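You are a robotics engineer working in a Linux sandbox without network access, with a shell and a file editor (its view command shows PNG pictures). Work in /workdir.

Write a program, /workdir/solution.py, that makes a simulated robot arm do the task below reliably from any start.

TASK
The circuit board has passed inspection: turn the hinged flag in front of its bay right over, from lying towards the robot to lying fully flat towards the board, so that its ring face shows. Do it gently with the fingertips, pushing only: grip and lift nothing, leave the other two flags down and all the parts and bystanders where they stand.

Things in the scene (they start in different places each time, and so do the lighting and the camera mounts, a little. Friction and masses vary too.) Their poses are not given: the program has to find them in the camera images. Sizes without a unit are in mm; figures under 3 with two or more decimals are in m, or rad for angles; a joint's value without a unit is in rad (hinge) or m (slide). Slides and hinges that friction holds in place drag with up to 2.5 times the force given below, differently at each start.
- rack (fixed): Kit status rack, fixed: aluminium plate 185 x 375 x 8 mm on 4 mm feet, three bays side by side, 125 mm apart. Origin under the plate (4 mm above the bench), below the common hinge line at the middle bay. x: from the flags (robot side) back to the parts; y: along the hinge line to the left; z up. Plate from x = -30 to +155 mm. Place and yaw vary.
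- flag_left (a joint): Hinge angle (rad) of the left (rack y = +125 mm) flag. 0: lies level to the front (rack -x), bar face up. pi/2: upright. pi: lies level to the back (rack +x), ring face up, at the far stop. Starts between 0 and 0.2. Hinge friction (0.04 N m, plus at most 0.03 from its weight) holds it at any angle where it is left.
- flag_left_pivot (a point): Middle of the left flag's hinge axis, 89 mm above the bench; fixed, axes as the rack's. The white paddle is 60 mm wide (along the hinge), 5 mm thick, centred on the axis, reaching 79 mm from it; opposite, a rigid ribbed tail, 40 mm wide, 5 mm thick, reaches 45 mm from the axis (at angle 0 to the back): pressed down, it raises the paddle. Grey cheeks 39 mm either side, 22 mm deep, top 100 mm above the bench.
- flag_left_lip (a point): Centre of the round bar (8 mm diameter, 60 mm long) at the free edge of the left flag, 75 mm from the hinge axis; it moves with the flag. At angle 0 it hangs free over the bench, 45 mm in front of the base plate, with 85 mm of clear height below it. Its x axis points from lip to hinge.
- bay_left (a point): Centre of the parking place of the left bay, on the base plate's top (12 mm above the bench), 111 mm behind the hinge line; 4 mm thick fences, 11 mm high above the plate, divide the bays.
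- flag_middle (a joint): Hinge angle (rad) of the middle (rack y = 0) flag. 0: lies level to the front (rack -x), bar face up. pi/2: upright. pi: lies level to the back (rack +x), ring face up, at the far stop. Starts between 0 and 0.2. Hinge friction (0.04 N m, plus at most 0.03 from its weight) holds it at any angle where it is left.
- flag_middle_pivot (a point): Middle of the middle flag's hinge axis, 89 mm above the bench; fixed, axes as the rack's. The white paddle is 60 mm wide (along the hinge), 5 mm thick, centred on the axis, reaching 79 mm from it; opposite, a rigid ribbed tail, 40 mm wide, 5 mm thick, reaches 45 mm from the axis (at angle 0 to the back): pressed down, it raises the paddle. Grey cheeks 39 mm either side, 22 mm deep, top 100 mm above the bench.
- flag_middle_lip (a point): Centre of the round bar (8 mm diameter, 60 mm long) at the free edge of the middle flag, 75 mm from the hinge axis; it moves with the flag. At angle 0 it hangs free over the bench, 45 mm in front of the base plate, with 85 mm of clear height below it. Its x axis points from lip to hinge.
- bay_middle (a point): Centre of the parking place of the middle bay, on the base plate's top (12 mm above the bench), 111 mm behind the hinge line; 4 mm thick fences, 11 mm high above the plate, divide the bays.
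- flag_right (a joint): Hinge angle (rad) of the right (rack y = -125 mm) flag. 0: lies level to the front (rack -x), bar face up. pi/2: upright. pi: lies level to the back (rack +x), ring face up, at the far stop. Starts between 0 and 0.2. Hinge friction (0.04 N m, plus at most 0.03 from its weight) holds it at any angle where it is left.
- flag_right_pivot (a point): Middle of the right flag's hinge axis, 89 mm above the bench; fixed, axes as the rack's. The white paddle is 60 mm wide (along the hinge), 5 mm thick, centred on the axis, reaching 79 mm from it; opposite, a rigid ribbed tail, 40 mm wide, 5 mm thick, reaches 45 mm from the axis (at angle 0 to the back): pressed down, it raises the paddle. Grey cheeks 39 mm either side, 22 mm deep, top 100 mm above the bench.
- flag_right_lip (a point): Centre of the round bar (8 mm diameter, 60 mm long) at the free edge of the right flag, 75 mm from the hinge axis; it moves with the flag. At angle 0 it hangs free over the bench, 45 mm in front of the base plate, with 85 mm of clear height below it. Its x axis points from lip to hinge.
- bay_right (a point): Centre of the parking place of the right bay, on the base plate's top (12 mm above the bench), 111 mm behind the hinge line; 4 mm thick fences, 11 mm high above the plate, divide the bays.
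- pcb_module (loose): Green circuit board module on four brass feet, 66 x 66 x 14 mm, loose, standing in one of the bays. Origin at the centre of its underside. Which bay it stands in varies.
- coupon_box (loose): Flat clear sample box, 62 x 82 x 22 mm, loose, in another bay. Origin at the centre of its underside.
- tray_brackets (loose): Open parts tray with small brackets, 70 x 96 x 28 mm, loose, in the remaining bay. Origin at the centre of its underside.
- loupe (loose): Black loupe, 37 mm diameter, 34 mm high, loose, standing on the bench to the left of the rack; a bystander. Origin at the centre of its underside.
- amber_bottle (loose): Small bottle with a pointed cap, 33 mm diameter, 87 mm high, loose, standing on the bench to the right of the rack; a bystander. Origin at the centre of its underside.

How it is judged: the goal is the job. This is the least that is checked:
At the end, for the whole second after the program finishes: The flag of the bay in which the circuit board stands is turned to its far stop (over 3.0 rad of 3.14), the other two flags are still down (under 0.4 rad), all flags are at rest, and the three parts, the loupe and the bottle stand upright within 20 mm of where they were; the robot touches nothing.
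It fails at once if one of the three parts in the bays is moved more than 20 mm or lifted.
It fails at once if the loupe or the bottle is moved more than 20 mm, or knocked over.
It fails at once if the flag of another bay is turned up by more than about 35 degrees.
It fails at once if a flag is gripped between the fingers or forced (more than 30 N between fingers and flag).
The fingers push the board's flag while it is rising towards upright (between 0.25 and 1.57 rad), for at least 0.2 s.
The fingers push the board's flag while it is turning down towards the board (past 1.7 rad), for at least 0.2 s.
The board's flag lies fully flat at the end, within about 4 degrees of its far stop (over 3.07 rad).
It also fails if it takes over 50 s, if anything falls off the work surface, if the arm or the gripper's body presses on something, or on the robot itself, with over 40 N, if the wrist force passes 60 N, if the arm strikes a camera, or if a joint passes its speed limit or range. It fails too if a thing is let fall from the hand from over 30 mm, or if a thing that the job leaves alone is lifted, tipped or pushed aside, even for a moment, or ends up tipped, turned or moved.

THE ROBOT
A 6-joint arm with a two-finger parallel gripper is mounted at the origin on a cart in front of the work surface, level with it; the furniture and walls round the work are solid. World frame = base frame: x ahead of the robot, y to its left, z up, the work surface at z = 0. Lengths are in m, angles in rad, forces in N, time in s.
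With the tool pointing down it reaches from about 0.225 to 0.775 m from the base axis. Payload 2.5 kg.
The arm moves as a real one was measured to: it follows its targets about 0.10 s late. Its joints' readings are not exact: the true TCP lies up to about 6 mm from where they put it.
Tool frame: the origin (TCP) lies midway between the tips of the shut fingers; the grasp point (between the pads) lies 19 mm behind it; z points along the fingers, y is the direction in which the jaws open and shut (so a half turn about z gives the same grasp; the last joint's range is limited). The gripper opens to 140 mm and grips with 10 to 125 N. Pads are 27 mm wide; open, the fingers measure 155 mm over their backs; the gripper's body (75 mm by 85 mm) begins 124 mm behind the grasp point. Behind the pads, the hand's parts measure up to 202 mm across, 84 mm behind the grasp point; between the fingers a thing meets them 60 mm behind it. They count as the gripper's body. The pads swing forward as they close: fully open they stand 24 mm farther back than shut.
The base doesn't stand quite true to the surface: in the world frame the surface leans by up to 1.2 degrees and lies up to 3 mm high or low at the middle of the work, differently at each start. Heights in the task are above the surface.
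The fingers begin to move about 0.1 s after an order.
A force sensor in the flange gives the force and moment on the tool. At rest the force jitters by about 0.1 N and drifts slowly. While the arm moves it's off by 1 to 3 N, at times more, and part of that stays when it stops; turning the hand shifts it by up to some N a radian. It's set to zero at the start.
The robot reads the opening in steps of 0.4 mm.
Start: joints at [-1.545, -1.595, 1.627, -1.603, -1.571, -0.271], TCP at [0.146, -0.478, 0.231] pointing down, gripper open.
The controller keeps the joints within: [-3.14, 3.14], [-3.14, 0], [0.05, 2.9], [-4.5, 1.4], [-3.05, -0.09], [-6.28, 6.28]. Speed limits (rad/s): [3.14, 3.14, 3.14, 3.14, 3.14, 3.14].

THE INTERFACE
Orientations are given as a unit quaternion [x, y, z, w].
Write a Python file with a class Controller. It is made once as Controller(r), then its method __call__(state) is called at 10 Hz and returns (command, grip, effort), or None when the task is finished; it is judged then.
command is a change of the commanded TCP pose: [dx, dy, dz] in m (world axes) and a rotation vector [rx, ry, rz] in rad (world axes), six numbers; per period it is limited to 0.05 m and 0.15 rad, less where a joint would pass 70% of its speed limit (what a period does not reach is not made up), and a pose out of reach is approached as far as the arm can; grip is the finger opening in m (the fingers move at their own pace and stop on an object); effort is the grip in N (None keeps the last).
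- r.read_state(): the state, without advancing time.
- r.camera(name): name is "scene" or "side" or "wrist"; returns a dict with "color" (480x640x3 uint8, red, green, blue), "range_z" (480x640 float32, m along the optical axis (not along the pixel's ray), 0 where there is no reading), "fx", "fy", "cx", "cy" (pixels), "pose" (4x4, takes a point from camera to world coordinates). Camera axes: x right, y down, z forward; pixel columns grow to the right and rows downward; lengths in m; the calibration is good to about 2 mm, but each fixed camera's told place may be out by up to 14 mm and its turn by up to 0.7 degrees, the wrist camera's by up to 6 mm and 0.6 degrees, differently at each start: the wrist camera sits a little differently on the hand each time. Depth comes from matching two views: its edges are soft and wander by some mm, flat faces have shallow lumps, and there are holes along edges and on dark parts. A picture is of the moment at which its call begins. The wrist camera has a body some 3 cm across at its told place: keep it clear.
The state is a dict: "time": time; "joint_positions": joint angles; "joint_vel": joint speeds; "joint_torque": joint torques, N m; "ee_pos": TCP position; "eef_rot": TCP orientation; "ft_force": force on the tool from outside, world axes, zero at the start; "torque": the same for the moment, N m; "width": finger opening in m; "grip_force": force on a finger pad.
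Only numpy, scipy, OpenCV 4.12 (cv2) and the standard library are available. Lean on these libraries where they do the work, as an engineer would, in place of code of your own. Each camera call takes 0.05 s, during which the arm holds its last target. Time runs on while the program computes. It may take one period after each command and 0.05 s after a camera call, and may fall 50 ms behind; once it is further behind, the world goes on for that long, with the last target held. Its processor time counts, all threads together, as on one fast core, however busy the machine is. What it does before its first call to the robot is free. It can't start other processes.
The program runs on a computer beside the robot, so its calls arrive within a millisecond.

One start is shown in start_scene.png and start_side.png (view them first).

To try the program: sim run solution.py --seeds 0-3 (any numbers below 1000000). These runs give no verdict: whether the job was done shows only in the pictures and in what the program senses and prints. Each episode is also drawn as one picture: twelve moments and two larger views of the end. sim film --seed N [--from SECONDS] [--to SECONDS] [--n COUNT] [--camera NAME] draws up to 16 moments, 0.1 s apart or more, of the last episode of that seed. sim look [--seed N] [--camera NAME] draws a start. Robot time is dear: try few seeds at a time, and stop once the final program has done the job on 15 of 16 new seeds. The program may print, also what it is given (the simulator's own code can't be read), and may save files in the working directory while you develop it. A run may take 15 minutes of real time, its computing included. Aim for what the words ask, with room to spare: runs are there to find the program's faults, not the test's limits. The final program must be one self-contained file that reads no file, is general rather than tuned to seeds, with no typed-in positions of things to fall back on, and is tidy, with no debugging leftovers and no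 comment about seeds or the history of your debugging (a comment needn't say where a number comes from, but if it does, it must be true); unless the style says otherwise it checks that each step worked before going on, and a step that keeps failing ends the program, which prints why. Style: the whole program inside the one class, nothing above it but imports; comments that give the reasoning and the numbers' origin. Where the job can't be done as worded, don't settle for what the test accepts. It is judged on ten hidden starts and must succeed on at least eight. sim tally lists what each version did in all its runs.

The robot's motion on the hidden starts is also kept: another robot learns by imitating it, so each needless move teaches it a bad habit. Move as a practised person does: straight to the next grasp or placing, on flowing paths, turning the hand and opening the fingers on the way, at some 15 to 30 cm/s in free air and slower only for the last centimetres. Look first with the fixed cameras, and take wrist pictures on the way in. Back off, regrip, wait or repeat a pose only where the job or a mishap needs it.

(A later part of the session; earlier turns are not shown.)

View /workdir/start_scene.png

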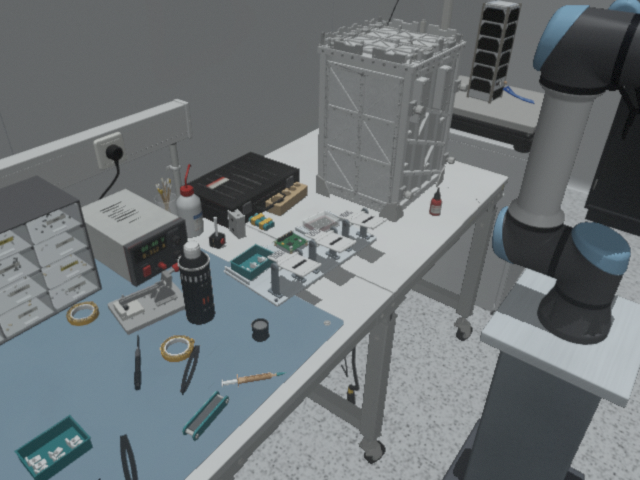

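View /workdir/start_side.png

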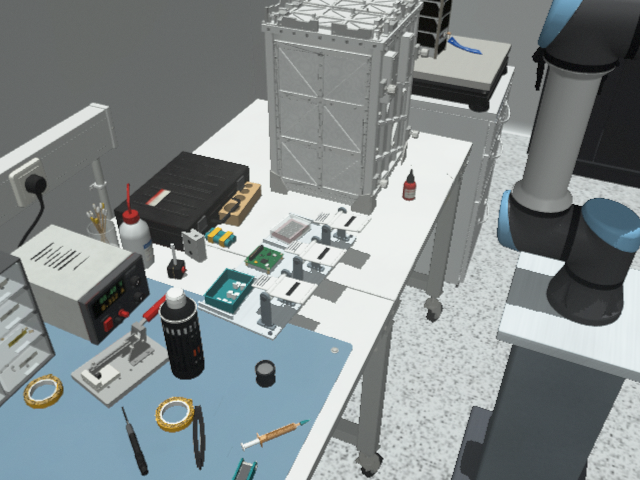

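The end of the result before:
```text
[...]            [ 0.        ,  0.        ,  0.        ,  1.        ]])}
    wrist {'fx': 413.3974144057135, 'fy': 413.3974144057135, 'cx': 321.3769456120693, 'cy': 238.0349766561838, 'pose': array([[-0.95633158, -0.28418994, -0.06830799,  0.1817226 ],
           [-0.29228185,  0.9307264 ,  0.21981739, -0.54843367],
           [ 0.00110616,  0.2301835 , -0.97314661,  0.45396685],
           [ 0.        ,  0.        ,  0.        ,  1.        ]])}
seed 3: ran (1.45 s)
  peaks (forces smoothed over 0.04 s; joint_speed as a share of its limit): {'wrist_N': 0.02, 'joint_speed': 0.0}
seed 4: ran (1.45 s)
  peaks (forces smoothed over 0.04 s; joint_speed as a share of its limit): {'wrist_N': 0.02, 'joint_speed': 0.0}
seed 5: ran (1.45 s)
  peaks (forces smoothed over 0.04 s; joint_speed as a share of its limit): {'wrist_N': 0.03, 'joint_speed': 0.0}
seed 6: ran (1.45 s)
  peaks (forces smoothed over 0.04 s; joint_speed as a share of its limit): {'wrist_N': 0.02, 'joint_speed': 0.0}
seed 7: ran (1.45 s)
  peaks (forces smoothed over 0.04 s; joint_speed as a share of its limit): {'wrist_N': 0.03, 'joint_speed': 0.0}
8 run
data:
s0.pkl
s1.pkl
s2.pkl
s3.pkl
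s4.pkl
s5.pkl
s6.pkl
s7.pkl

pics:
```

```bash
cd /workdir; cat > v.py <<'E'
import pickle,numpy as np,cv2
def cloud(c):
    v,u=np.mgrid[:480,:640]; z=c['range_z']
    P=np.stack([(u-c['cx'])/c['fx']*z,(v-c['cy'])/c['fy']*z,z],-1)
    return P@c['pose'][:3,:3].T+c['pose'][:3,3], z>0
def proj(c,p):
    q=(np.array(p)-c['pose'][:3,3])@c['pose'][:3,:3]
    return np.stack([q[...,0]/q[...,2]*c['fx']+c['cx'],q[...,1]/q[...,2]*c['fy']+c['cy']],-1)
if __name__=='__main__':
  rows=[];tops=[]
  for k in range(8):
    d=pickle.load(open(f'data/s{k}.pkl','rb'))
    r=[]
    for n in('scene','side'):
        c=d[n]; u,v=proj(c,[.6,.05,.03]).astype(int)
        r.append(cv2.resize(c['color'][v-80:v+80,u-120:u+120],None,fx=2,fy=2,interpolation=cv2.INTER_CUBIC))
    rows.append(np.hstack(r))
  cv2.imwrite('a.png',np.hstack([np.vstack(rows[:4]),np.vstack(rows[4:])])[...,::-1])
  for k in range(3):
    d=pickle.load(open(f'data/s{k}.pkl','rb'))
    for n in('scene','side'):
        P,ok=cloud(d[n]);P=P[ok];C=d[n]['color'][ok]
        o=np.argsort(P[:,2]);P=P[o];C=C[o]
        i=((.9-P[:,0])/.002).astype(int);j=((.45-P[:,1])/.002).astype(int)
        m=(i>=0)&(i<300)&(j>=0)&(j<450)
        h=np.zeros((300,450,3),np.uint8);im=h.copy()
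        h[i[m],j[m]]=cv2.applyColorMap(np.clip((P[m,2]+.02)/.15*255,0,255).astype(np.uint8)[:,None],cv2.COLORMAP_JET)[:,0]
        im[i[m],j[m]]=C[m][:,::-1]
        tops.append(np.hstack([im,h]))
  cv2.imwrite('b.png',np.vstack([np.hstack(tops[i:i+2]) for i in(0,2,4)]))
E
python3 v.py
```

View /workdir/a.png

View /workdir/b.png

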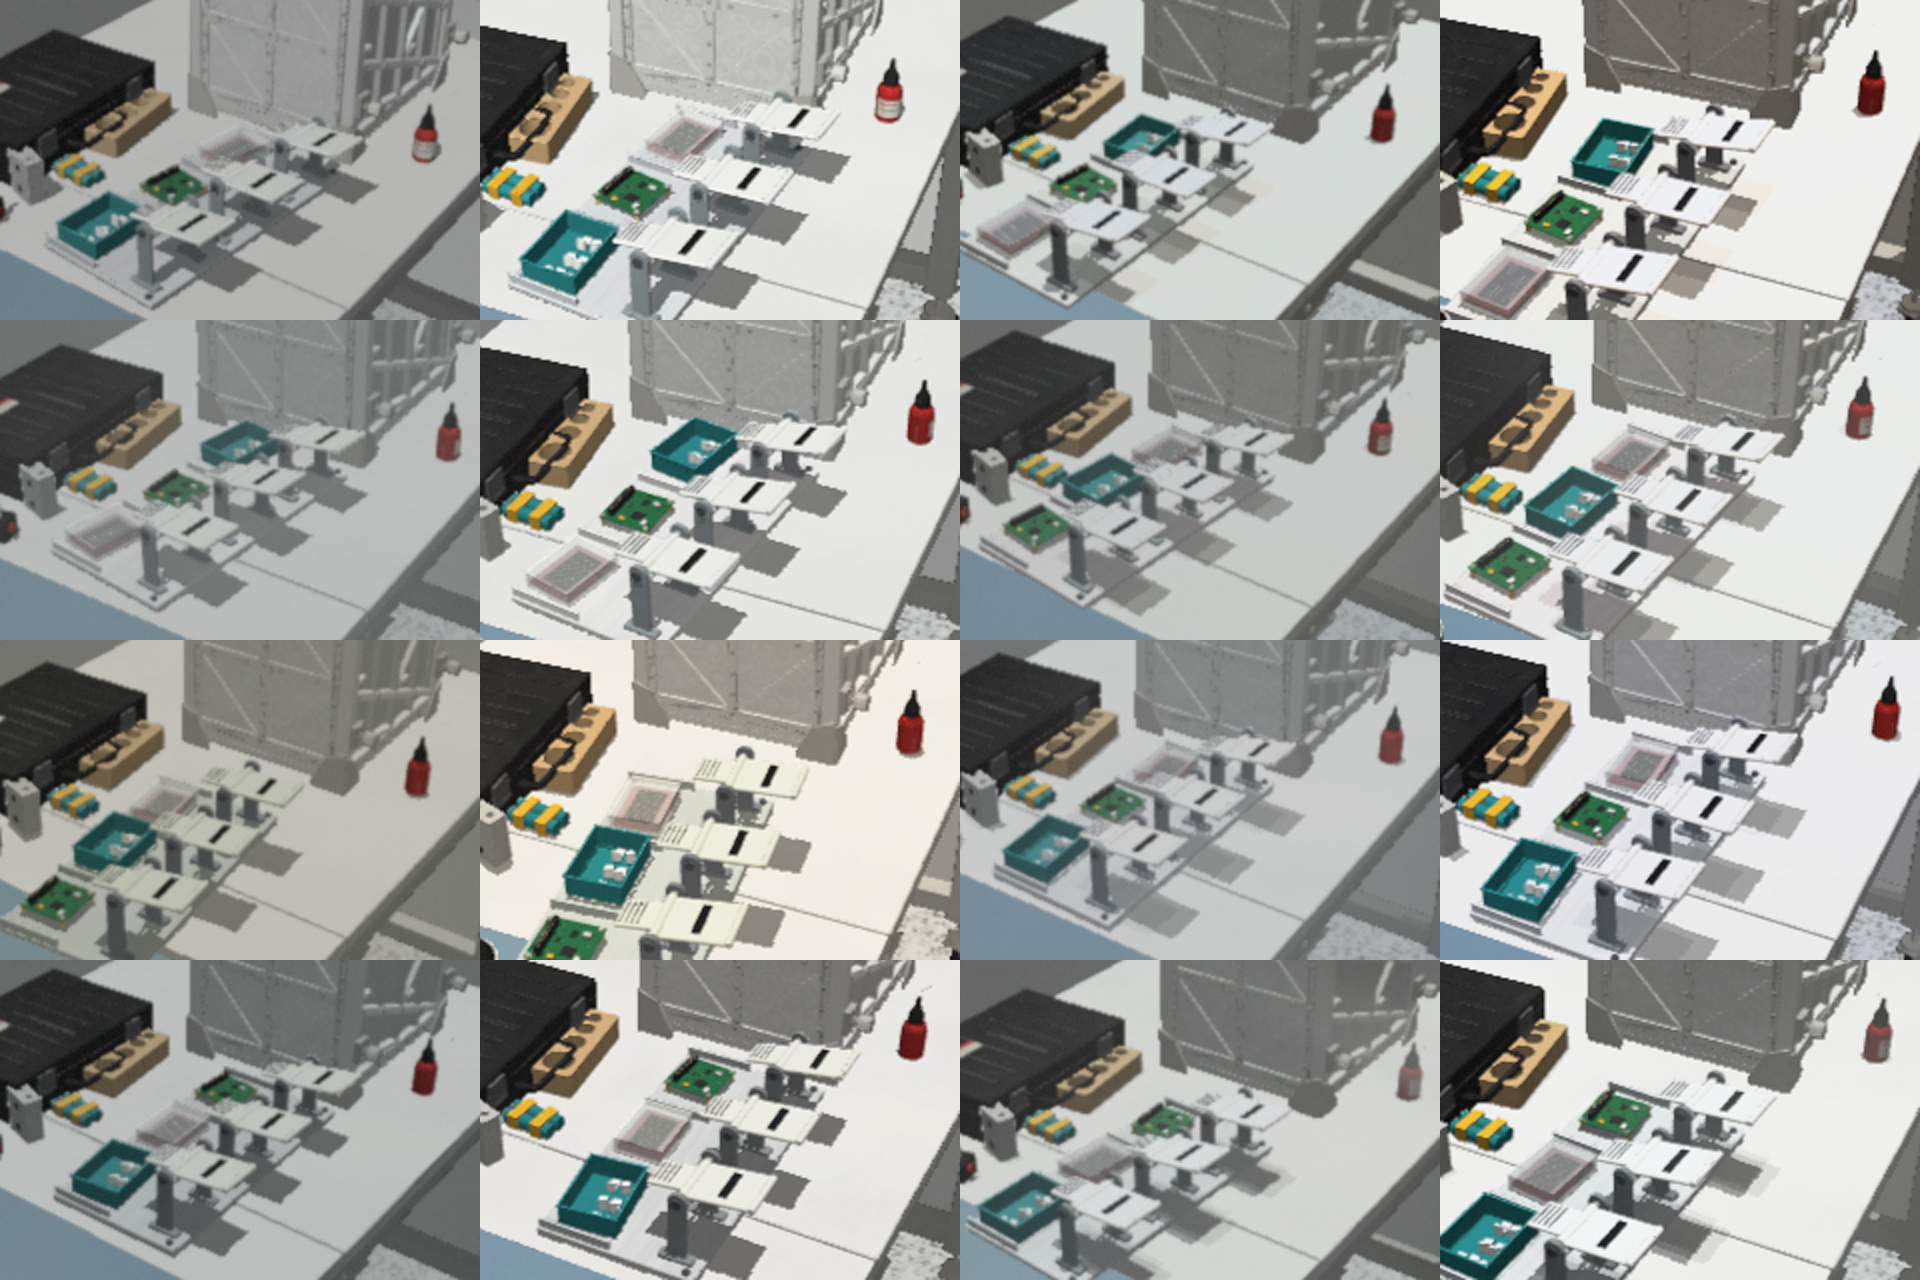

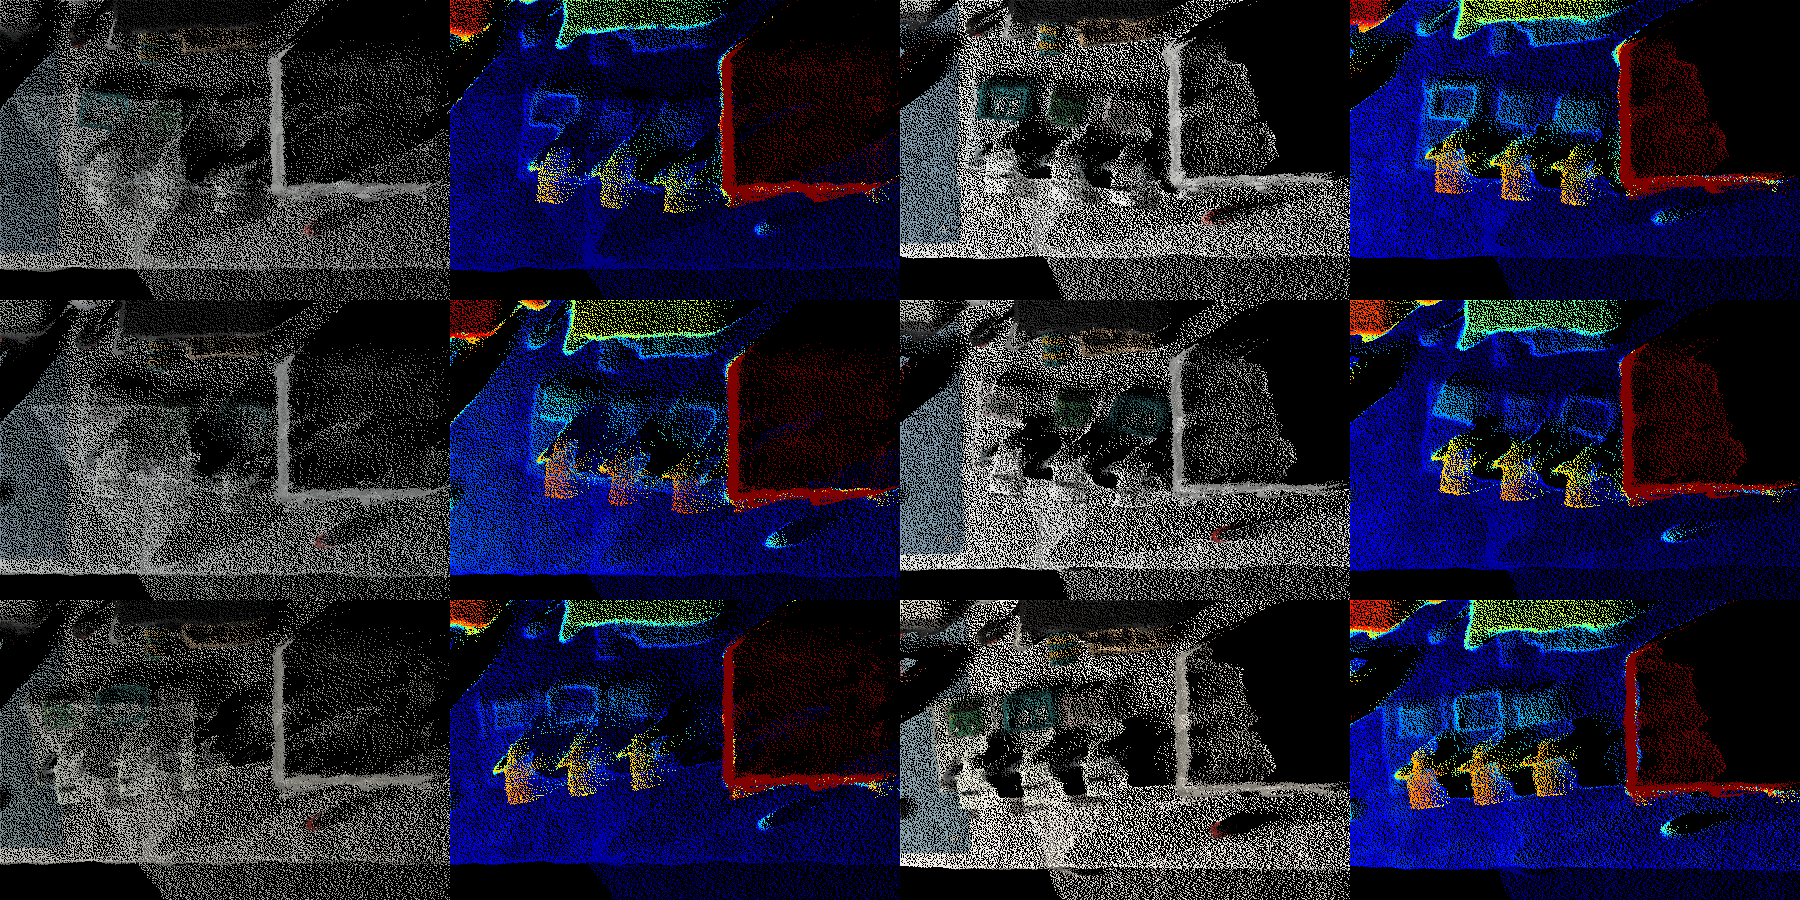

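```bash
cd /workdir; cat > kin.py <<'E'
import numpy as np
from scipy.spatial.transform import Rotation as R
from scipy.optimize import least_squares
a=[0,-.425,-.3922,0,0,0];d=[.1625,0,0,.1333,.0997,.0996];al=[np.pi/2,0,0,np.pi/2,-np.pi/2,0]
def fk(q):
    T=np.diag([-1.,-1,1,1]);o=[]
    for i in range(6):
        c,s,ca,sa=np.cos(q[i]),np.sin(q[i]),np.cos(al[i]),np.sin(al[i])
        T=T@np.array([[c,-s*ca,s*sa,a[i]*c],[s,c*ca,-c*sa,a[i]*s],[0,sa,ca,d[i]],[0,0,0,1]]);o.append(T)
    return o
q0=np.array([-1.545288, -1.5945  ,  1.627212, -1.6035  , -1.570812, -0.271284])
T0=np.eye(4);T0[:3,:3]=R.from_quat([.803882543,-.594788078,0,0]).as_matrix();T0[:3,3]=[ 0.14623741, -0.47813998,  0.23119296]
X=np.linalg.inv(fk(q0)[-1])@T0
def ik(p,Rm,q):
    def f(q):
        T=fk(q)[-1]@X
        return np.r_[T[:3,3]-p,R.from_matrix(T[:3,:3]@Rm.T).as_rotvec()]
    return least_squares(f,q).x
if __name__=='__main__':
  np.set_printoptions(precision=3,suppress=True);print(X)
  for A in(35,45):
   for p in([.42,0,.12],[.47,0,.06],[.47,.25,.06],[.63,0,.1]):
    Rm=(R.from_euler('y',-A,degrees=True)*R.from_euler('x',np.pi)).as_matrix()
    q=ik(p,Rm,q0+[1.5,0,0,0,0,0]);print(A,p,q,[T[:3,3] for T in fk(q)[1:5]])
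E
python3 kin.py
cat > coarse.py <<'E'
import pickle,numpy as np,cv2,time,glob
from v import cloud
def bench(P):
    Q=P[np.abs(P[:,2])<.04][::7]
    A=np.c_[Q[:,:2],np.ones(len(Q))];c=np.array([0,0,np.median(Q[:,2])])
    for t in(.02,.01,.006,.004,.003):
        m=np.abs(A@c-Q[:,2])<t;c=np.linalg.lstsq(A[m],Q[m,2],rcond=None)[0]
    return c
def find(c):
    P,ok=cloud(c);ok&=(P[...,0]>.25)&(P[...,0]<.9)&(np.abs(P[...,1])<.6)
    C=c['color'][ok];P=P[ok];b=bench(P);h=P[:,2]-P[:,:2]@b[:2]-b[2]
    g=.004
    def raster(m):
        H=np.histogram2d(P[m,0],P[m,1],[np.arange(.2,.9,g),np.arange(-.6,.6,g)])[0]
        return cv2.morphologyEx((H>0).astype(np.float32),cv2.MORPH_CLOSE,np.ones((3,3)))
    band=raster((h>.075)&(h<.115));tall=raster(h>.13)
    band=band*(1-tall)
    best=(-1e9,)
    ax=np.arange(-55,56)*g;X,Y=np.meshgrid(ax,ax,indexing='ij')
    for yaw in np.radians(np.arange(-30,31,2)):
        x=X*np.cos(yaw)+Y*np.sin(yaw);y=-X*np.sin(yaw)+Y*np.cos(yaw)
        dy=np.abs(y-np.clip(np.round(y/.125),-1,1)*.125)
        k=np.where((x>-.11)&(x<.06)&(np.abs(y)<.18),-1.,0)
        k[(x>-.079)&(x<0)&(dy<.03)]=1;k[(x>=0)&(x<.045)&(dy<.02)]=1;k[(np.abs(x)<.011)&(dy>.02)&(dy<.045)]=0
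        s=cv2.filter2D(band,-1,k.astype(np.float32),borderType=cv2.BORDER_CONSTANT)/(k>0).sum()
        i,j=np.unravel_index(s.argmax(),s.shape)
        if s[i,j]>best[0]:best=(s[i,j],.2+(i+.5)*g,-.6+(j+.5)*g,yaw)
    s,x0,y0,yaw=best
    hsv=cv2.cvtColor(C[None],cv2.COLOR_RGB2HSV)[0]
    gr=(hsv[:,0]>45)&(hsv[:,0]<78)&(hsv[:,1]>70)&(hsv[:,2]>30)&(h<.05)
    q=(P[gr,:2]-[x0,y0])@np.array([[np.cos(yaw),-np.sin(yaw)],[np.sin(yaw),np.cos(yaw)]])
    cnt=[int((np.abs(q-[.111,k*.125]).max(1)<.05).sum()) for k in(-1,0,1)]
    S=P[(h>.15)&(P[:,1]<0.)&(P[:,0]>.45)&(P[:,0]<.8)]
    return np.round([s,x0,y0,np.degrees(yaw)],3),cnt,np.round(b,3),np.round([np.percentile(S[:,0],1),np.percentile(S[:,1],97),np.percentile(S[:,2],99)],3)
if __name__=='__main__':
  for k in range(8):
    d=pickle.load(open(f'data/s{k}.pkl','rb'))
    for n in('scene','side'):
        t=time.time();print(k,n,*find(d[n]),round(time.time()-t,2))
E
python3 coarse.py
```

```text
[[-0.     1.    -0.    -0.001]
 [-1.    -0.    -0.    -0.   ]
 [-0.     0.     1.     0.244]
 [ 0.     0.     0.     1.   ]]
35 [0.42, 0, 0.12] [-0.644 -2.283  2.626 -2.424 -1.219 -0.552] [array([-0.222,  0.167,  0.484]), array([ 0.073, -0.055,  0.352]), array([0.153, 0.052, 0.352]), array([ 0.223, -0.001,  0.401])]
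35 [0.47, 0, 0.06] [-0.513 -1.859  2.657 -2.916 -1.286 -0.432] [array([-0.105,  0.059,  0.57 ]), array([ 0.133, -0.075,  0.289]), array([0.199, 0.041, 0.289]), array([ 0.273, -0.001,  0.341])]
35 [0.47, 0.25, 0.06] [ 0.372 -1.548  2.422 -3.023 -1.781  0.309] [array([0.009, 0.003, 0.587]), array([0.243, 0.095, 0.287]), array([0.195, 0.219, 0.287]), array([0.273, 0.249, 0.341])]
35 [0.63, 0, 0.1] [-0.315 -1.488  2.213 -2.884 -1.392 -0.26 ] [array([ 0.034, -0.011,  0.586]), array([ 0.313, -0.102,  0.326]), array([0.354, 0.025, 0.326]), array([ 0.433, -0.001,  0.381])]
45 [0.42, 0, 0.12] [-0.856 -2.521  2.783 -2.413 -1.007 -0.684] [array([-0.227,  0.261,  0.41 ]), array([ 0.022, -0.025,  0.308]), array([0.122, 0.062, 0.308]), array([ 0.177, -0.001,  0.363])]
45 [0.47, 0, 0.06] [-0.63  -1.795  2.829 -3.284 -1.141 -0.476] [array([-0.076,  0.056,  0.577]), array([ 0.086, -0.063,  0.24 ]), array([0.164, 0.045, 0.24 ]), array([ 0.227, -0.001,  0.303])]
45 [0.47, 0.25, 0.06] [ 0.426 -1.439  2.532 -3.403 -1.867  0.31 ] [array([0.051, 0.023, 0.584]), array([0.215, 0.098, 0.235]), array([0.16 , 0.219, 0.235]), array([0.227, 0.249, 0.303])]
45 [0.63, 0, 0.1] [-0.353 -1.452  2.364 -3.236 -1.324 -0.255] [array([ 0.047, -0.017,  0.584]), array([ 0.273, -0.101,  0.274]), array([0.319, 0.025, 0.274]), array([ 0.387, -0.001,  0.343])]
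0 scene [ 0.707  0.558  0.114 -4.   ] [0, 216, 0] [ 0.021  0.026 -0.032] [ 0.5   -0.098  0.435] 0.6
0 side [ 0.762  0.574  0.118 -6.   ] [0, 348, 0] [ 0.019  0.024 -0.022] [ 0.517 -0.093  0.445] 0.51
1 scene [ 0.717  0.566  0.098 -6.   ] [0, 102, 0] [-0.002  0.023 -0.   ] [ 0.491 -0.109  0.452] 0.53
1 side [ 0.76   0.574  0.11  -6.   ] [0, 327, 0] [-0.     0.02  -0.015] [ 0.504 -0.098  0.44 ] 0.52
2 scene [0.806 0.582 0.19  6.   ] [0, 0, 301] [ 0.003  0.008 -0.011] [ 0.52  -0.1    0.449] 0.51
2 side [0.818 0.57  0.182 6.   ] [0, 0, 505] [-0.008 -0.     0.003] [ 0.508 -0.105  0.456] 0.55
3 scene [0.755 0.558 0.106 2.   ] [159, 0, 0] [ 0.027  0.003 -0.013] [ 0.501 -0.095  0.464] 0.52
3 side [0.753 0.55  0.098 2.   ] [293, 0, 0] [ 0.029 -0.002 -0.011] [ 0.497 -0.106  0.47 ] 0.52
4 scene [ 0.741  0.594  0.17  -2.   ] [0, 193, 0] [ 0.011  0.014 -0.002] [ 0.518 -0.103  0.461] 0.53
4 side [ 0.737  0.586  0.17  -2.   ] [0, 373, 0] [ 0.014  0.024 -0.012] [ 0.506 -0.104  0.45 ] 0.53
5 scene [ 0.692  0.59   0.138 -6.   ] [0, 0, 212] [-0.002 -0.002  0.012] [ 0.51  -0.094  0.47 ] 0.52
5 side [ 0.751  0.594  0.13  -4.   ] [0, 0, 368] [-0.005  0.004 -0.009] [ 0.515 -0.105  0.446] 0.53
6 scene [ 0.723  0.586  0.122 -2.   ] [0, 153, 0] [-0.     0.007  0.013] [ 0.523 -0.092  0.469] 0.52
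6 side [ 0.745  0.57   0.126 -2.   ] [0, 342, 0] [0.004 0.005 0.013] [ 0.503 -0.086  0.47 ] 0.54
7 scene [ 0.762  0.566  0.182 -4.   ] [130, 0, 0] [ 0.02   0.02  -0.019] [ 0.486 -0.106  0.447] 0.55
7 side [ 0.769  0.578  0.19  -4.   ] [316, 0, 0] [ 0.02   0.019 -0.009] [ 0.506 -0.093  0.458] 0.55
```

```bash
cd /workdir; mkdir -p w; cat > explore.py <<'E'
import numpy as np, pickle, cv2, os
from scipy.spatial.transform import Rotation as R, Slerp
from scipy.interpolate import CubicSpline
E
sed -n '/^def cloud/,/^def proj/p' v.py | head -n -1 >> explore.py
sed -n '/^def bench/,/^if __name/p' coarse.py | head -n -1 >> explore.py
cat >> explore.py <<'E'
class Controller:
    def __init__(s,r):
        s.r=r; s.g=s.run()
    def __call__(s,st):
        s.st=st; return next(s.g,None)
    def go(s,p,Q):
        c=np.r_[p-s.p,(Q*s.Q.inv()).as_rotvec()];s.p=p;s.Q=Q
        return c,0.,20
    def run(s):
        s.p=s.st['ee_pos'].copy();s.Q=R.from_quat(s.st['eef_rot'])
        (sc,x,y,yaw),cnt,b,_=find(s.r.camera('side'));yaw=np.radians(yaw);k=np.argmax(cnt)-1
        F=R.from_euler('z',yaw);o=np.array([x,y,.089])+F.apply([0,k*.125,0])
        A=np.radians(35);Q=F*R.from_matrix(np.array([[0,1,0],[np.cos(A),0,np.sin(A)],[np.sin(A),0,-np.cos(A)]]).T)
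        h=o+F.apply([-.11,0,.12]);p0=s.p;sl=Slerp([0,1],R.concatenate([s.Q,Q]))
        log=[]
        def snap():
            log.append((s.r.read_state(),s.r.camera('wrist'),s.p.copy()))
        for i in range(1,36):
            u=i/35;u=u*u*(3-2*u)
            r=np.hypot(*p0[:2])*(1-u)+np.hypot(*h[:2])*u-.07*np.sin(np.pi*u);a=np.arctan2(p0[1],p0[0])*(1-u)+np.arctan2(h[1],h[0])*u
            yield s.go(np.array([r*np.cos(a),r*np.sin(a),p0[2]*(1-u)+h[2]*u]),sl(u))
            if i in(26,30):snap()
        for z in(.12,.08,.04):
            p0=s.p;h=o+F.apply([-.11,0,z])
            for i in range(1,9): yield s.go(p0+(h-p0)*min(1,i/4),Q)
            snap()
        print(x,y,yaw,k,s.st['ee_pos']-s.p,s.st['joint_positions'],s.st['width'])
        pickle.dump((log,o,yaw,k,s.r.camera('side'),s.r.camera('scene')),open(f'w/{x:.3f}_{y:.3f}.pkl','wb'))
E
sim run explore.py --seeds 1-3; ls w pics
```

```text
seed 1: ran (7.9 s, 0.3 s of it while the program computed)
  peaks (forces smoothed over 0.04 s; joint_speed as a share of its limit): {'wrist_N': 2.58, 'joint_speed': 0.29}
  printed:
    0.57 0.182 0.10471975511965978 1 [-9.90860026e-07  9.83107391e-06 -9.61704625e-06] [ 0.460308 -1.700544  2.323236 -2.774316 -1.771836 -1.275492] 0.0
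seed 2: ran (8.08 s, 0.48 s of it while the program computed)
  peaks (forces smoothed over 0.04 s; joint_speed as a share of its limit): {'wrist_N': 1.85, 'joint_speed': 0.22}
  printed:
    0.574 0.118 -0.06981317007977318 0 [-1.50359805e-05 -2.32071114e-05 -1.77111091e-05] [ 0.020148 -1.913712  2.478396 -2.744376 -1.622376 -1.497048] 0.0
seed 3: ran (8.12 s, 0.53 s of it while the program computed)
  peaks (forces smoothed over 0.04 s; joint_speed as a share of its limit): {'wrist_N': 1.15, 'joint_speed': 0.29}
  printed:
    0.554 0.098 0.03490658503988659 -1 [-1.14968355e-05 -1.83941909e-06 -6.14625195e-06] [-0.70416  -2.153016  2.554716 -2.450052 -1.174116 -2.21208 ] 0.0
seed 1 drawn, picture: /workdir/pics/film_11_1.png
seed 2 drawn, picture: /workdir/pics/film_11_2.png
seed 3 drawn, picture: /workdir/pics/film_11_3.png
3 run
pics:
film_11_1.png
film_11_2.png
film_11_3.png

w:
0.554_0.098.pkl
0.570_0.182.pkl
0.574_0.118.pkl
```

```bash
cd /workdir; cat > v2.py <<'E'
import pickle,glob,numpy as np,cv2
rows=[]
for f in sorted(glob.glob('w/*.pkl')):
    log=pickle.load(open(f,'rb'))[0]
    rows.append(np.hstack([log[i][1]['color'] for i in(0,2,4)]))
cv2.imwrite('a.png',np.vstack(rows)[...,::-1])
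E
python3 v2.py
```

View /workdir/a.png

View /workdir/pics/film_11_3.png

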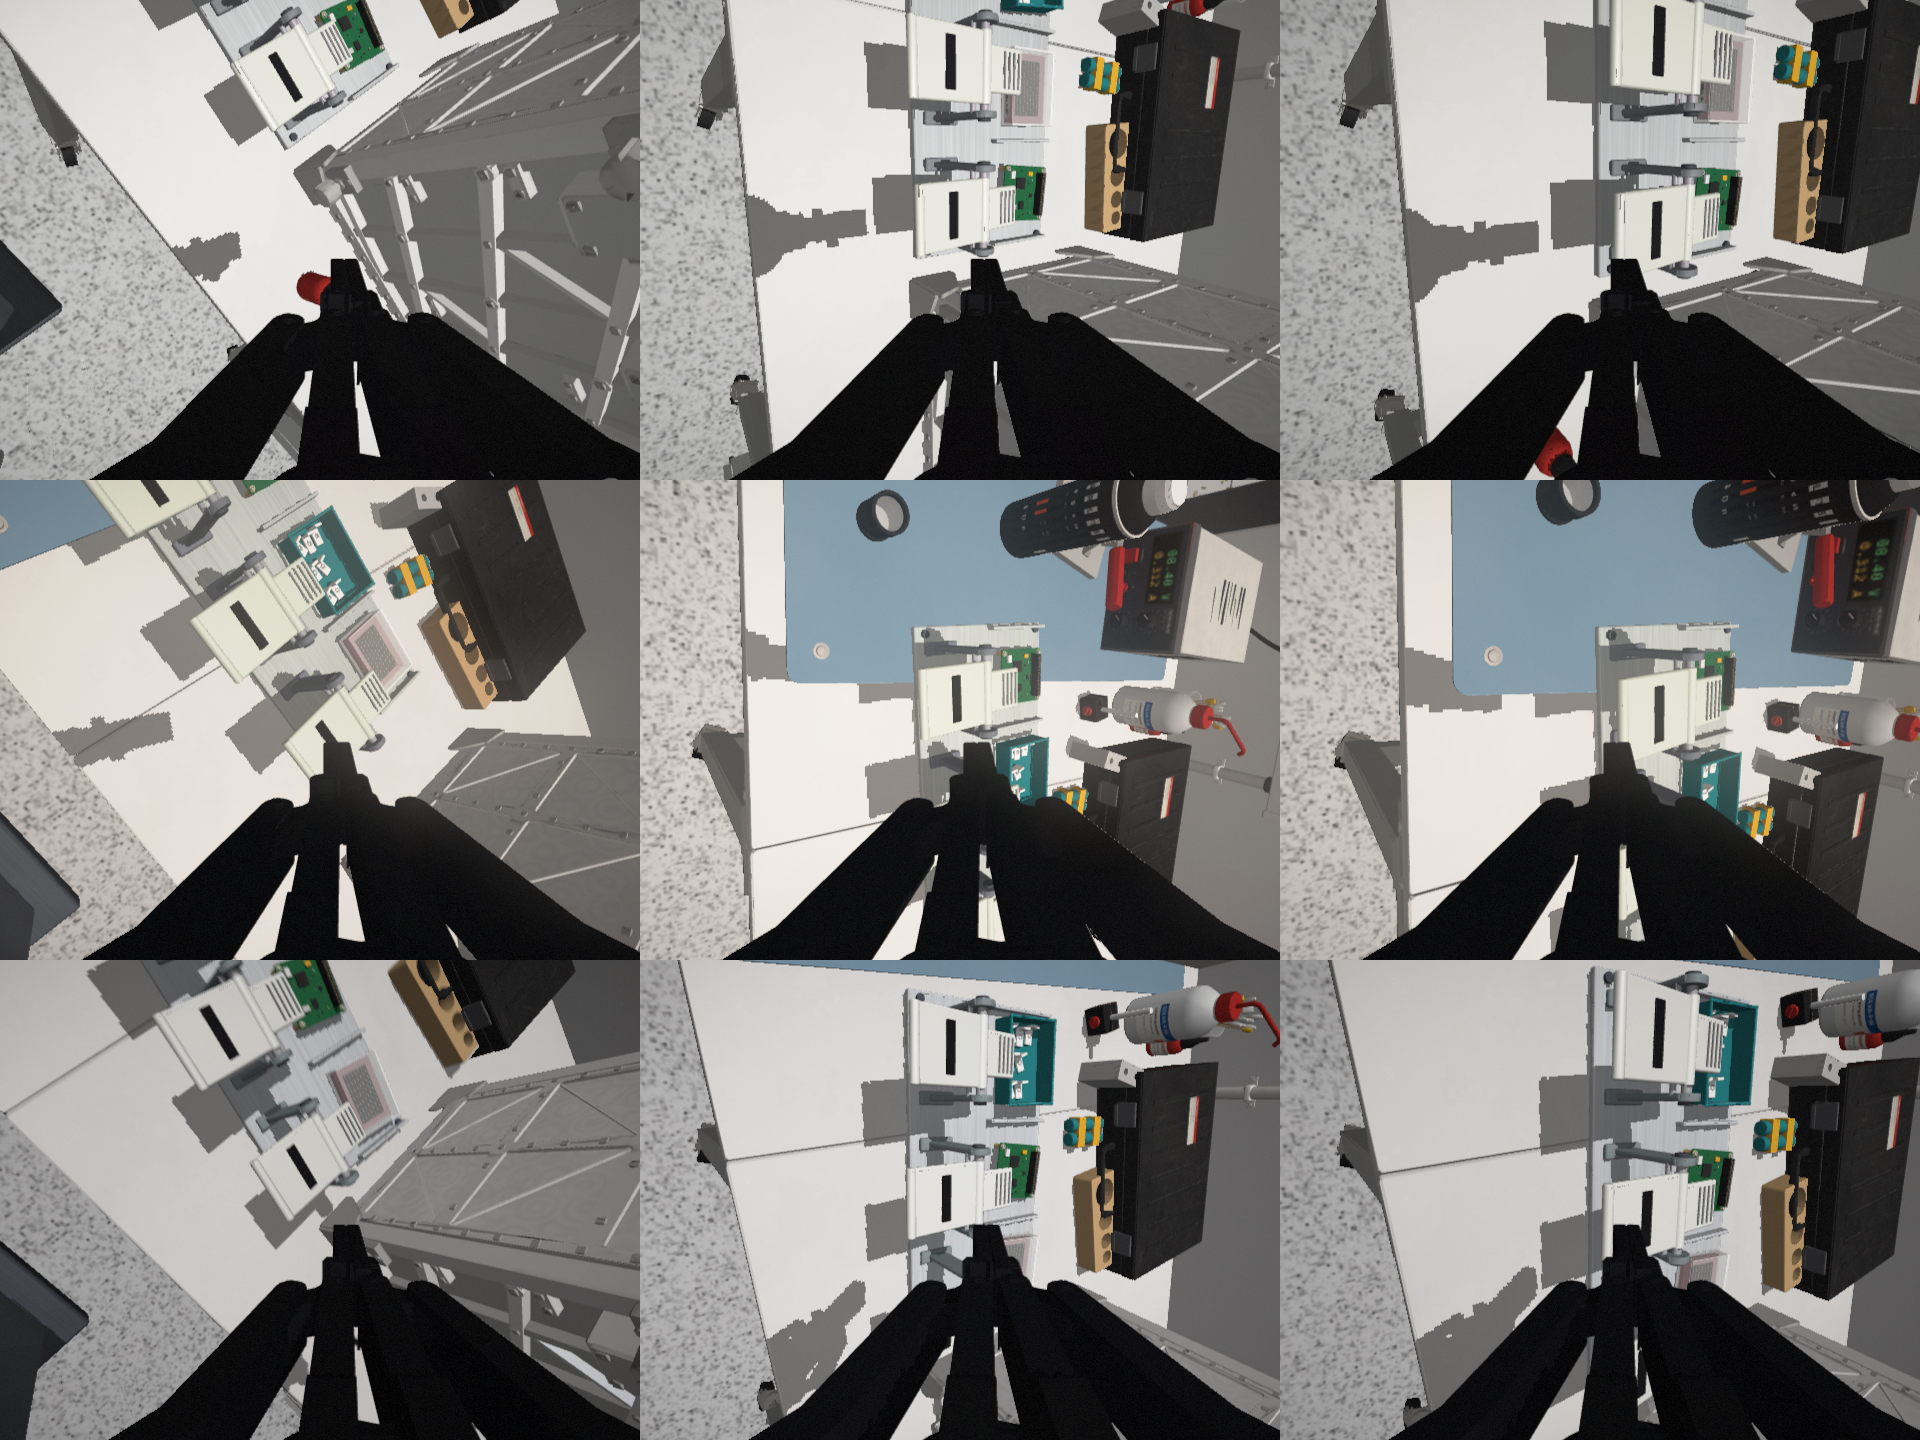

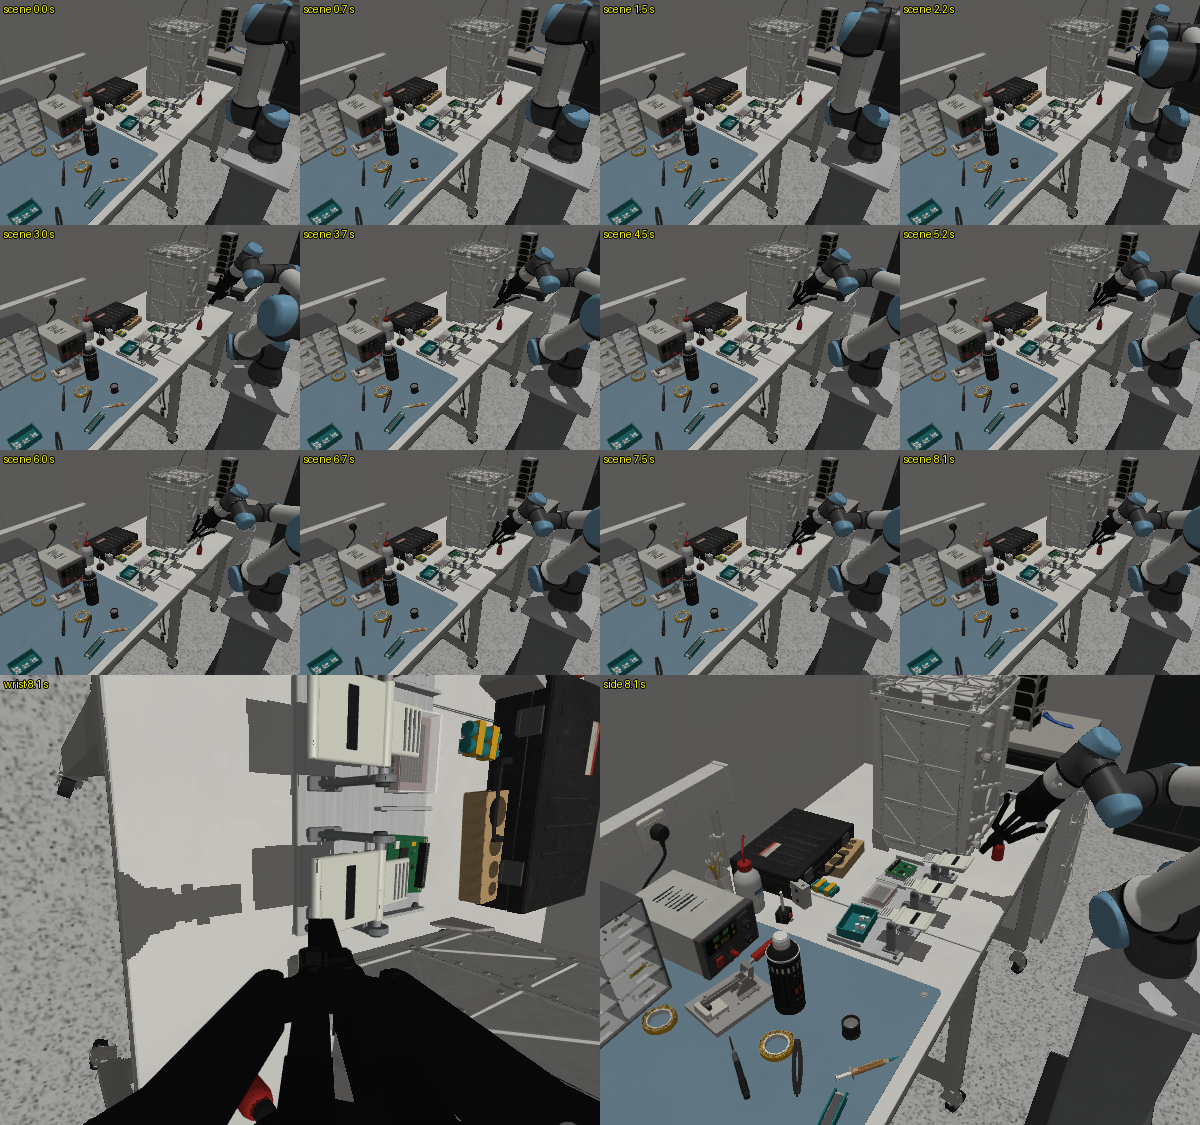

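```bash
cd /workdir; cat > v3.py <<'E'
import pickle,glob,numpy as np,cv2
from v import *
from coarse import bench
from scipy.spatial.transform import Rotation as R
np.set_printoptions(precision=1,suppress=True)
rows=[]
for f in sorted(glob.glob('w/*.pkl')):
    log,o,yaw,k,_,_=pickle.load(open(f,'rb'));F=R.from_euler('z',yaw).as_matrix();r=[]
    for i,(st,c,p) in enumerate(log):
        P,ok=cloud(c);Q=(P-o)@F;Rt=R.from_quat(st['eef_rot']).as_matrix()
        m=ok&(np.abs(Q[...,0]+.08)<.12)&(np.abs(Q[...,1])<.2)&(Q[...,0]<-.04)
        b=bench(P[m])
        tip=[proj(c,st['ee_pos']+Rt@[.0135,y,0]) for y in(-.0075,.0075)]
        g=c['color'].max(2)
        top=np.argmax(g[245:,340:350].mean(1)<40)+245; row=np.where(g[top+3,310:380]<40)[0]+310
        dark=(g<70)&(np.abs(Q[...,0]+.04)<.035)&(np.abs(Q[...,1])<.04)&(np.abs(Q[...,2])<.03)&ok
        print(f,i,'bench',b*1e3,(b[:2]@o[:2]+b[2])*1e3,'tip',*tip,top,row[[0,-1]],'cam',(c['pose'][:3,3]-st['ee_pos'])@Rt*1e3,'bar',dark.sum(),Q[dark].mean(0)*1e3, c['range_z'][top+8,345])
        if i in(2,3):
            im=np.full((400,640,3),(60,0,0),np.uint8);m=ok&(np.abs(Q[...,1])<.018)
            a=(150-Q[m,2]*2500).astype(int);bb=(400+Q[m,0]*2500).astype(int);n=(a>=0)&(a<400)&(bb>=0)&(bb<640)
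            im[a[n],bb[n]]=c['color'][m][n][:,::-1]//2+100;cv2.circle(im,(400,150),3,(0,0,255));r.append(im)
        if i==2:
            r.append(cv2.resize(c['color'][130:330,200:520,::-1],None,fx=2,fy=2,interpolation=cv2.INTER_NEAREST))
    rows.append(np.hstack(r))
cv2.imwrite('a.png',np.vstack(rows))
E
python3 v3.py
```

View /workdir/a.png

```text
w/0.554_0.098.pkl 0 bench [ 10.9   5.5 -13.9] -7.959738655997412 tip [331.4 257.8] [358.2 257.8] 260 [331 357] cam [  77.6  -13.4 -222.8] bar 449 [-48.9  13.2  -1.3] 0.21077885
w/0.554_0.098.pkl 1 bench [ 11.8   2.2 -14.1] -7.580827830303849 tip [331.4 257.9] [358.2 257.8] 259 [331 357] cam [  77.6  -13.4 -222.8] bar 415 [-47.2  11.4  -1.6] 0.21290389
w/0.554_0.098.pkl 2 bench [ 12.5   0.3 -14.2] -7.270304069736516 tip [331.4 257.9] [358.2 257.8] 260 [331 357] cam [  77.6  -13.4 -222.8] bar 390 [-47.8  11.5  -0.2] 0.2101196
w/0.554_0.098.pkl 3 bench [ 12.8   0.9 -14.3] -7.181690926923334 tip [331.5 257.9] [358.2 257.9] 260 [331 357] cam [  77.6  -13.4 -222.8] bar 423 [-47.7   9.8   0.3] 0.2113399
w/0.554_0.098.pkl 4 bench [ 12.    0.5 -13.8] -7.175379668705276 tip [331.4 257.9] [358.2 257.8] 260 [331 357] cam [  77.6  -13.4 -222.8] bar 562 [-44.4   8.4  -0.7] 0.21130034
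w/0.570_0.182.pkl 0 bench [-28.7  -5.4   8. ] -9.641958889844709 tip [331.4 257.9] [358.2 257.8] 302 [310 352] cam [  77.6  -13.4 -222.8] bar 318 [-50.7   2.4  -1.9] 0.16985515
w/0.570_0.182.pkl 1 bench [-20.5  -7.7   5.9] -7.894878726082166 tip [331.4 257.9] [358.2 257.8] 294 [311 361] cam [  77.6  -13.4 -222.8] bar 0 [nan nan nan] 0.0
w/0.570_0.182.pkl 2 bench [-16.5  -9.6   5.6] -6.461144850554807 tip [331.4 257.8] [358.2 257.8] 286 [324 355] cam [  77.6  -13.4 -222.8] bar 76 [-48.2  -2.9   0.8] 0.18104969
w/0.570_0.182.pkl 3 bench [-16.5  -9.3   5.6] -6.441583382731228 tip [331.4 257.8] [358.2 257.8] 292 [316 359] cam [  77.6  -13.4 -222.8] bar 21 [-49.   -5.6  -0.1] 0.1745668
w/0.570_0.182.pkl 4 bench [-15.7  -8.2   5.1] -6.208581643384489 tip [331.4 257.8] [358.2 257.8] 295 [311 364] cam [  77.6  -13.4 -222.8] bar 25 [-49.6  -5.8  -0.2] 0.17232583
w/0.574_0.118.pkl 0 bench [-2.6  9.6 -8.5] -8.831737005375153 tip [331.5 257.8] [358.2 257.8] 265 [334 358] cam [  77.6  -13.4 -222.8] bar 587 [-52.5   5.6  -4.5] 0.21736333
w/0.574_0.118.pkl 1 bench [-1.5  8.4 -8.1] -7.9826188222202905 tip [331.4 257.9] [358.2 257.8] 266 [334 359] cam [  77.6  -13.4 -222.8] bar 456 [-56.8  -3.3  -2.5] 0.21477215
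w/0.574_0.118.pkl 2 bench [-0.2  8.  -8. ] -7.1527734877766695 tip [331.4 257.8] [358.2 257.8] 265 [333 358] cam [  77.6  -13.4 -222.8] bar 371 [-56.8  -3.   -0.9] 0.21842305
w/0.574_0.118.pkl 3 bench [-0.1  7.6 -7.8] -7.008483284872331 tip [331.5 257.8] [358.2 257.8] 266 [329 359] cam [  77.6  -13.4 -222.8] bar 397 [-55.6   0.2  -1.3] 0.21648209
w/0.574_0.118.pkl 4 bench [ 0.3  7.5 -7.9] -6.803484204876531 tip [331.4 257.9] [358.2 257.9] 266 [334 369] cam [  77.6  -13.4 -222.8] bar 507 [-53.5   1.5  -2. ] 0.21689382
/workdir/v3.py:17: RuntimeWarning: Mean of empty slice.
  print(f,i,'bench',b*1e3,(b[:2]@o[:2]+b[2])*1e3,'tip',*tip,top,row[[0,-1]],'cam',(c['pose'][:3,3]-st['ee_pos'])@Rt*1e3,'bar',dark.sum(),Q[dark].mean(0)*1e3, c['range_z'][top+8,345])
numpy/_core/_methods.py:136: RuntimeWarning: invalid value encountered in divide
  ret = um.true_divide(
```

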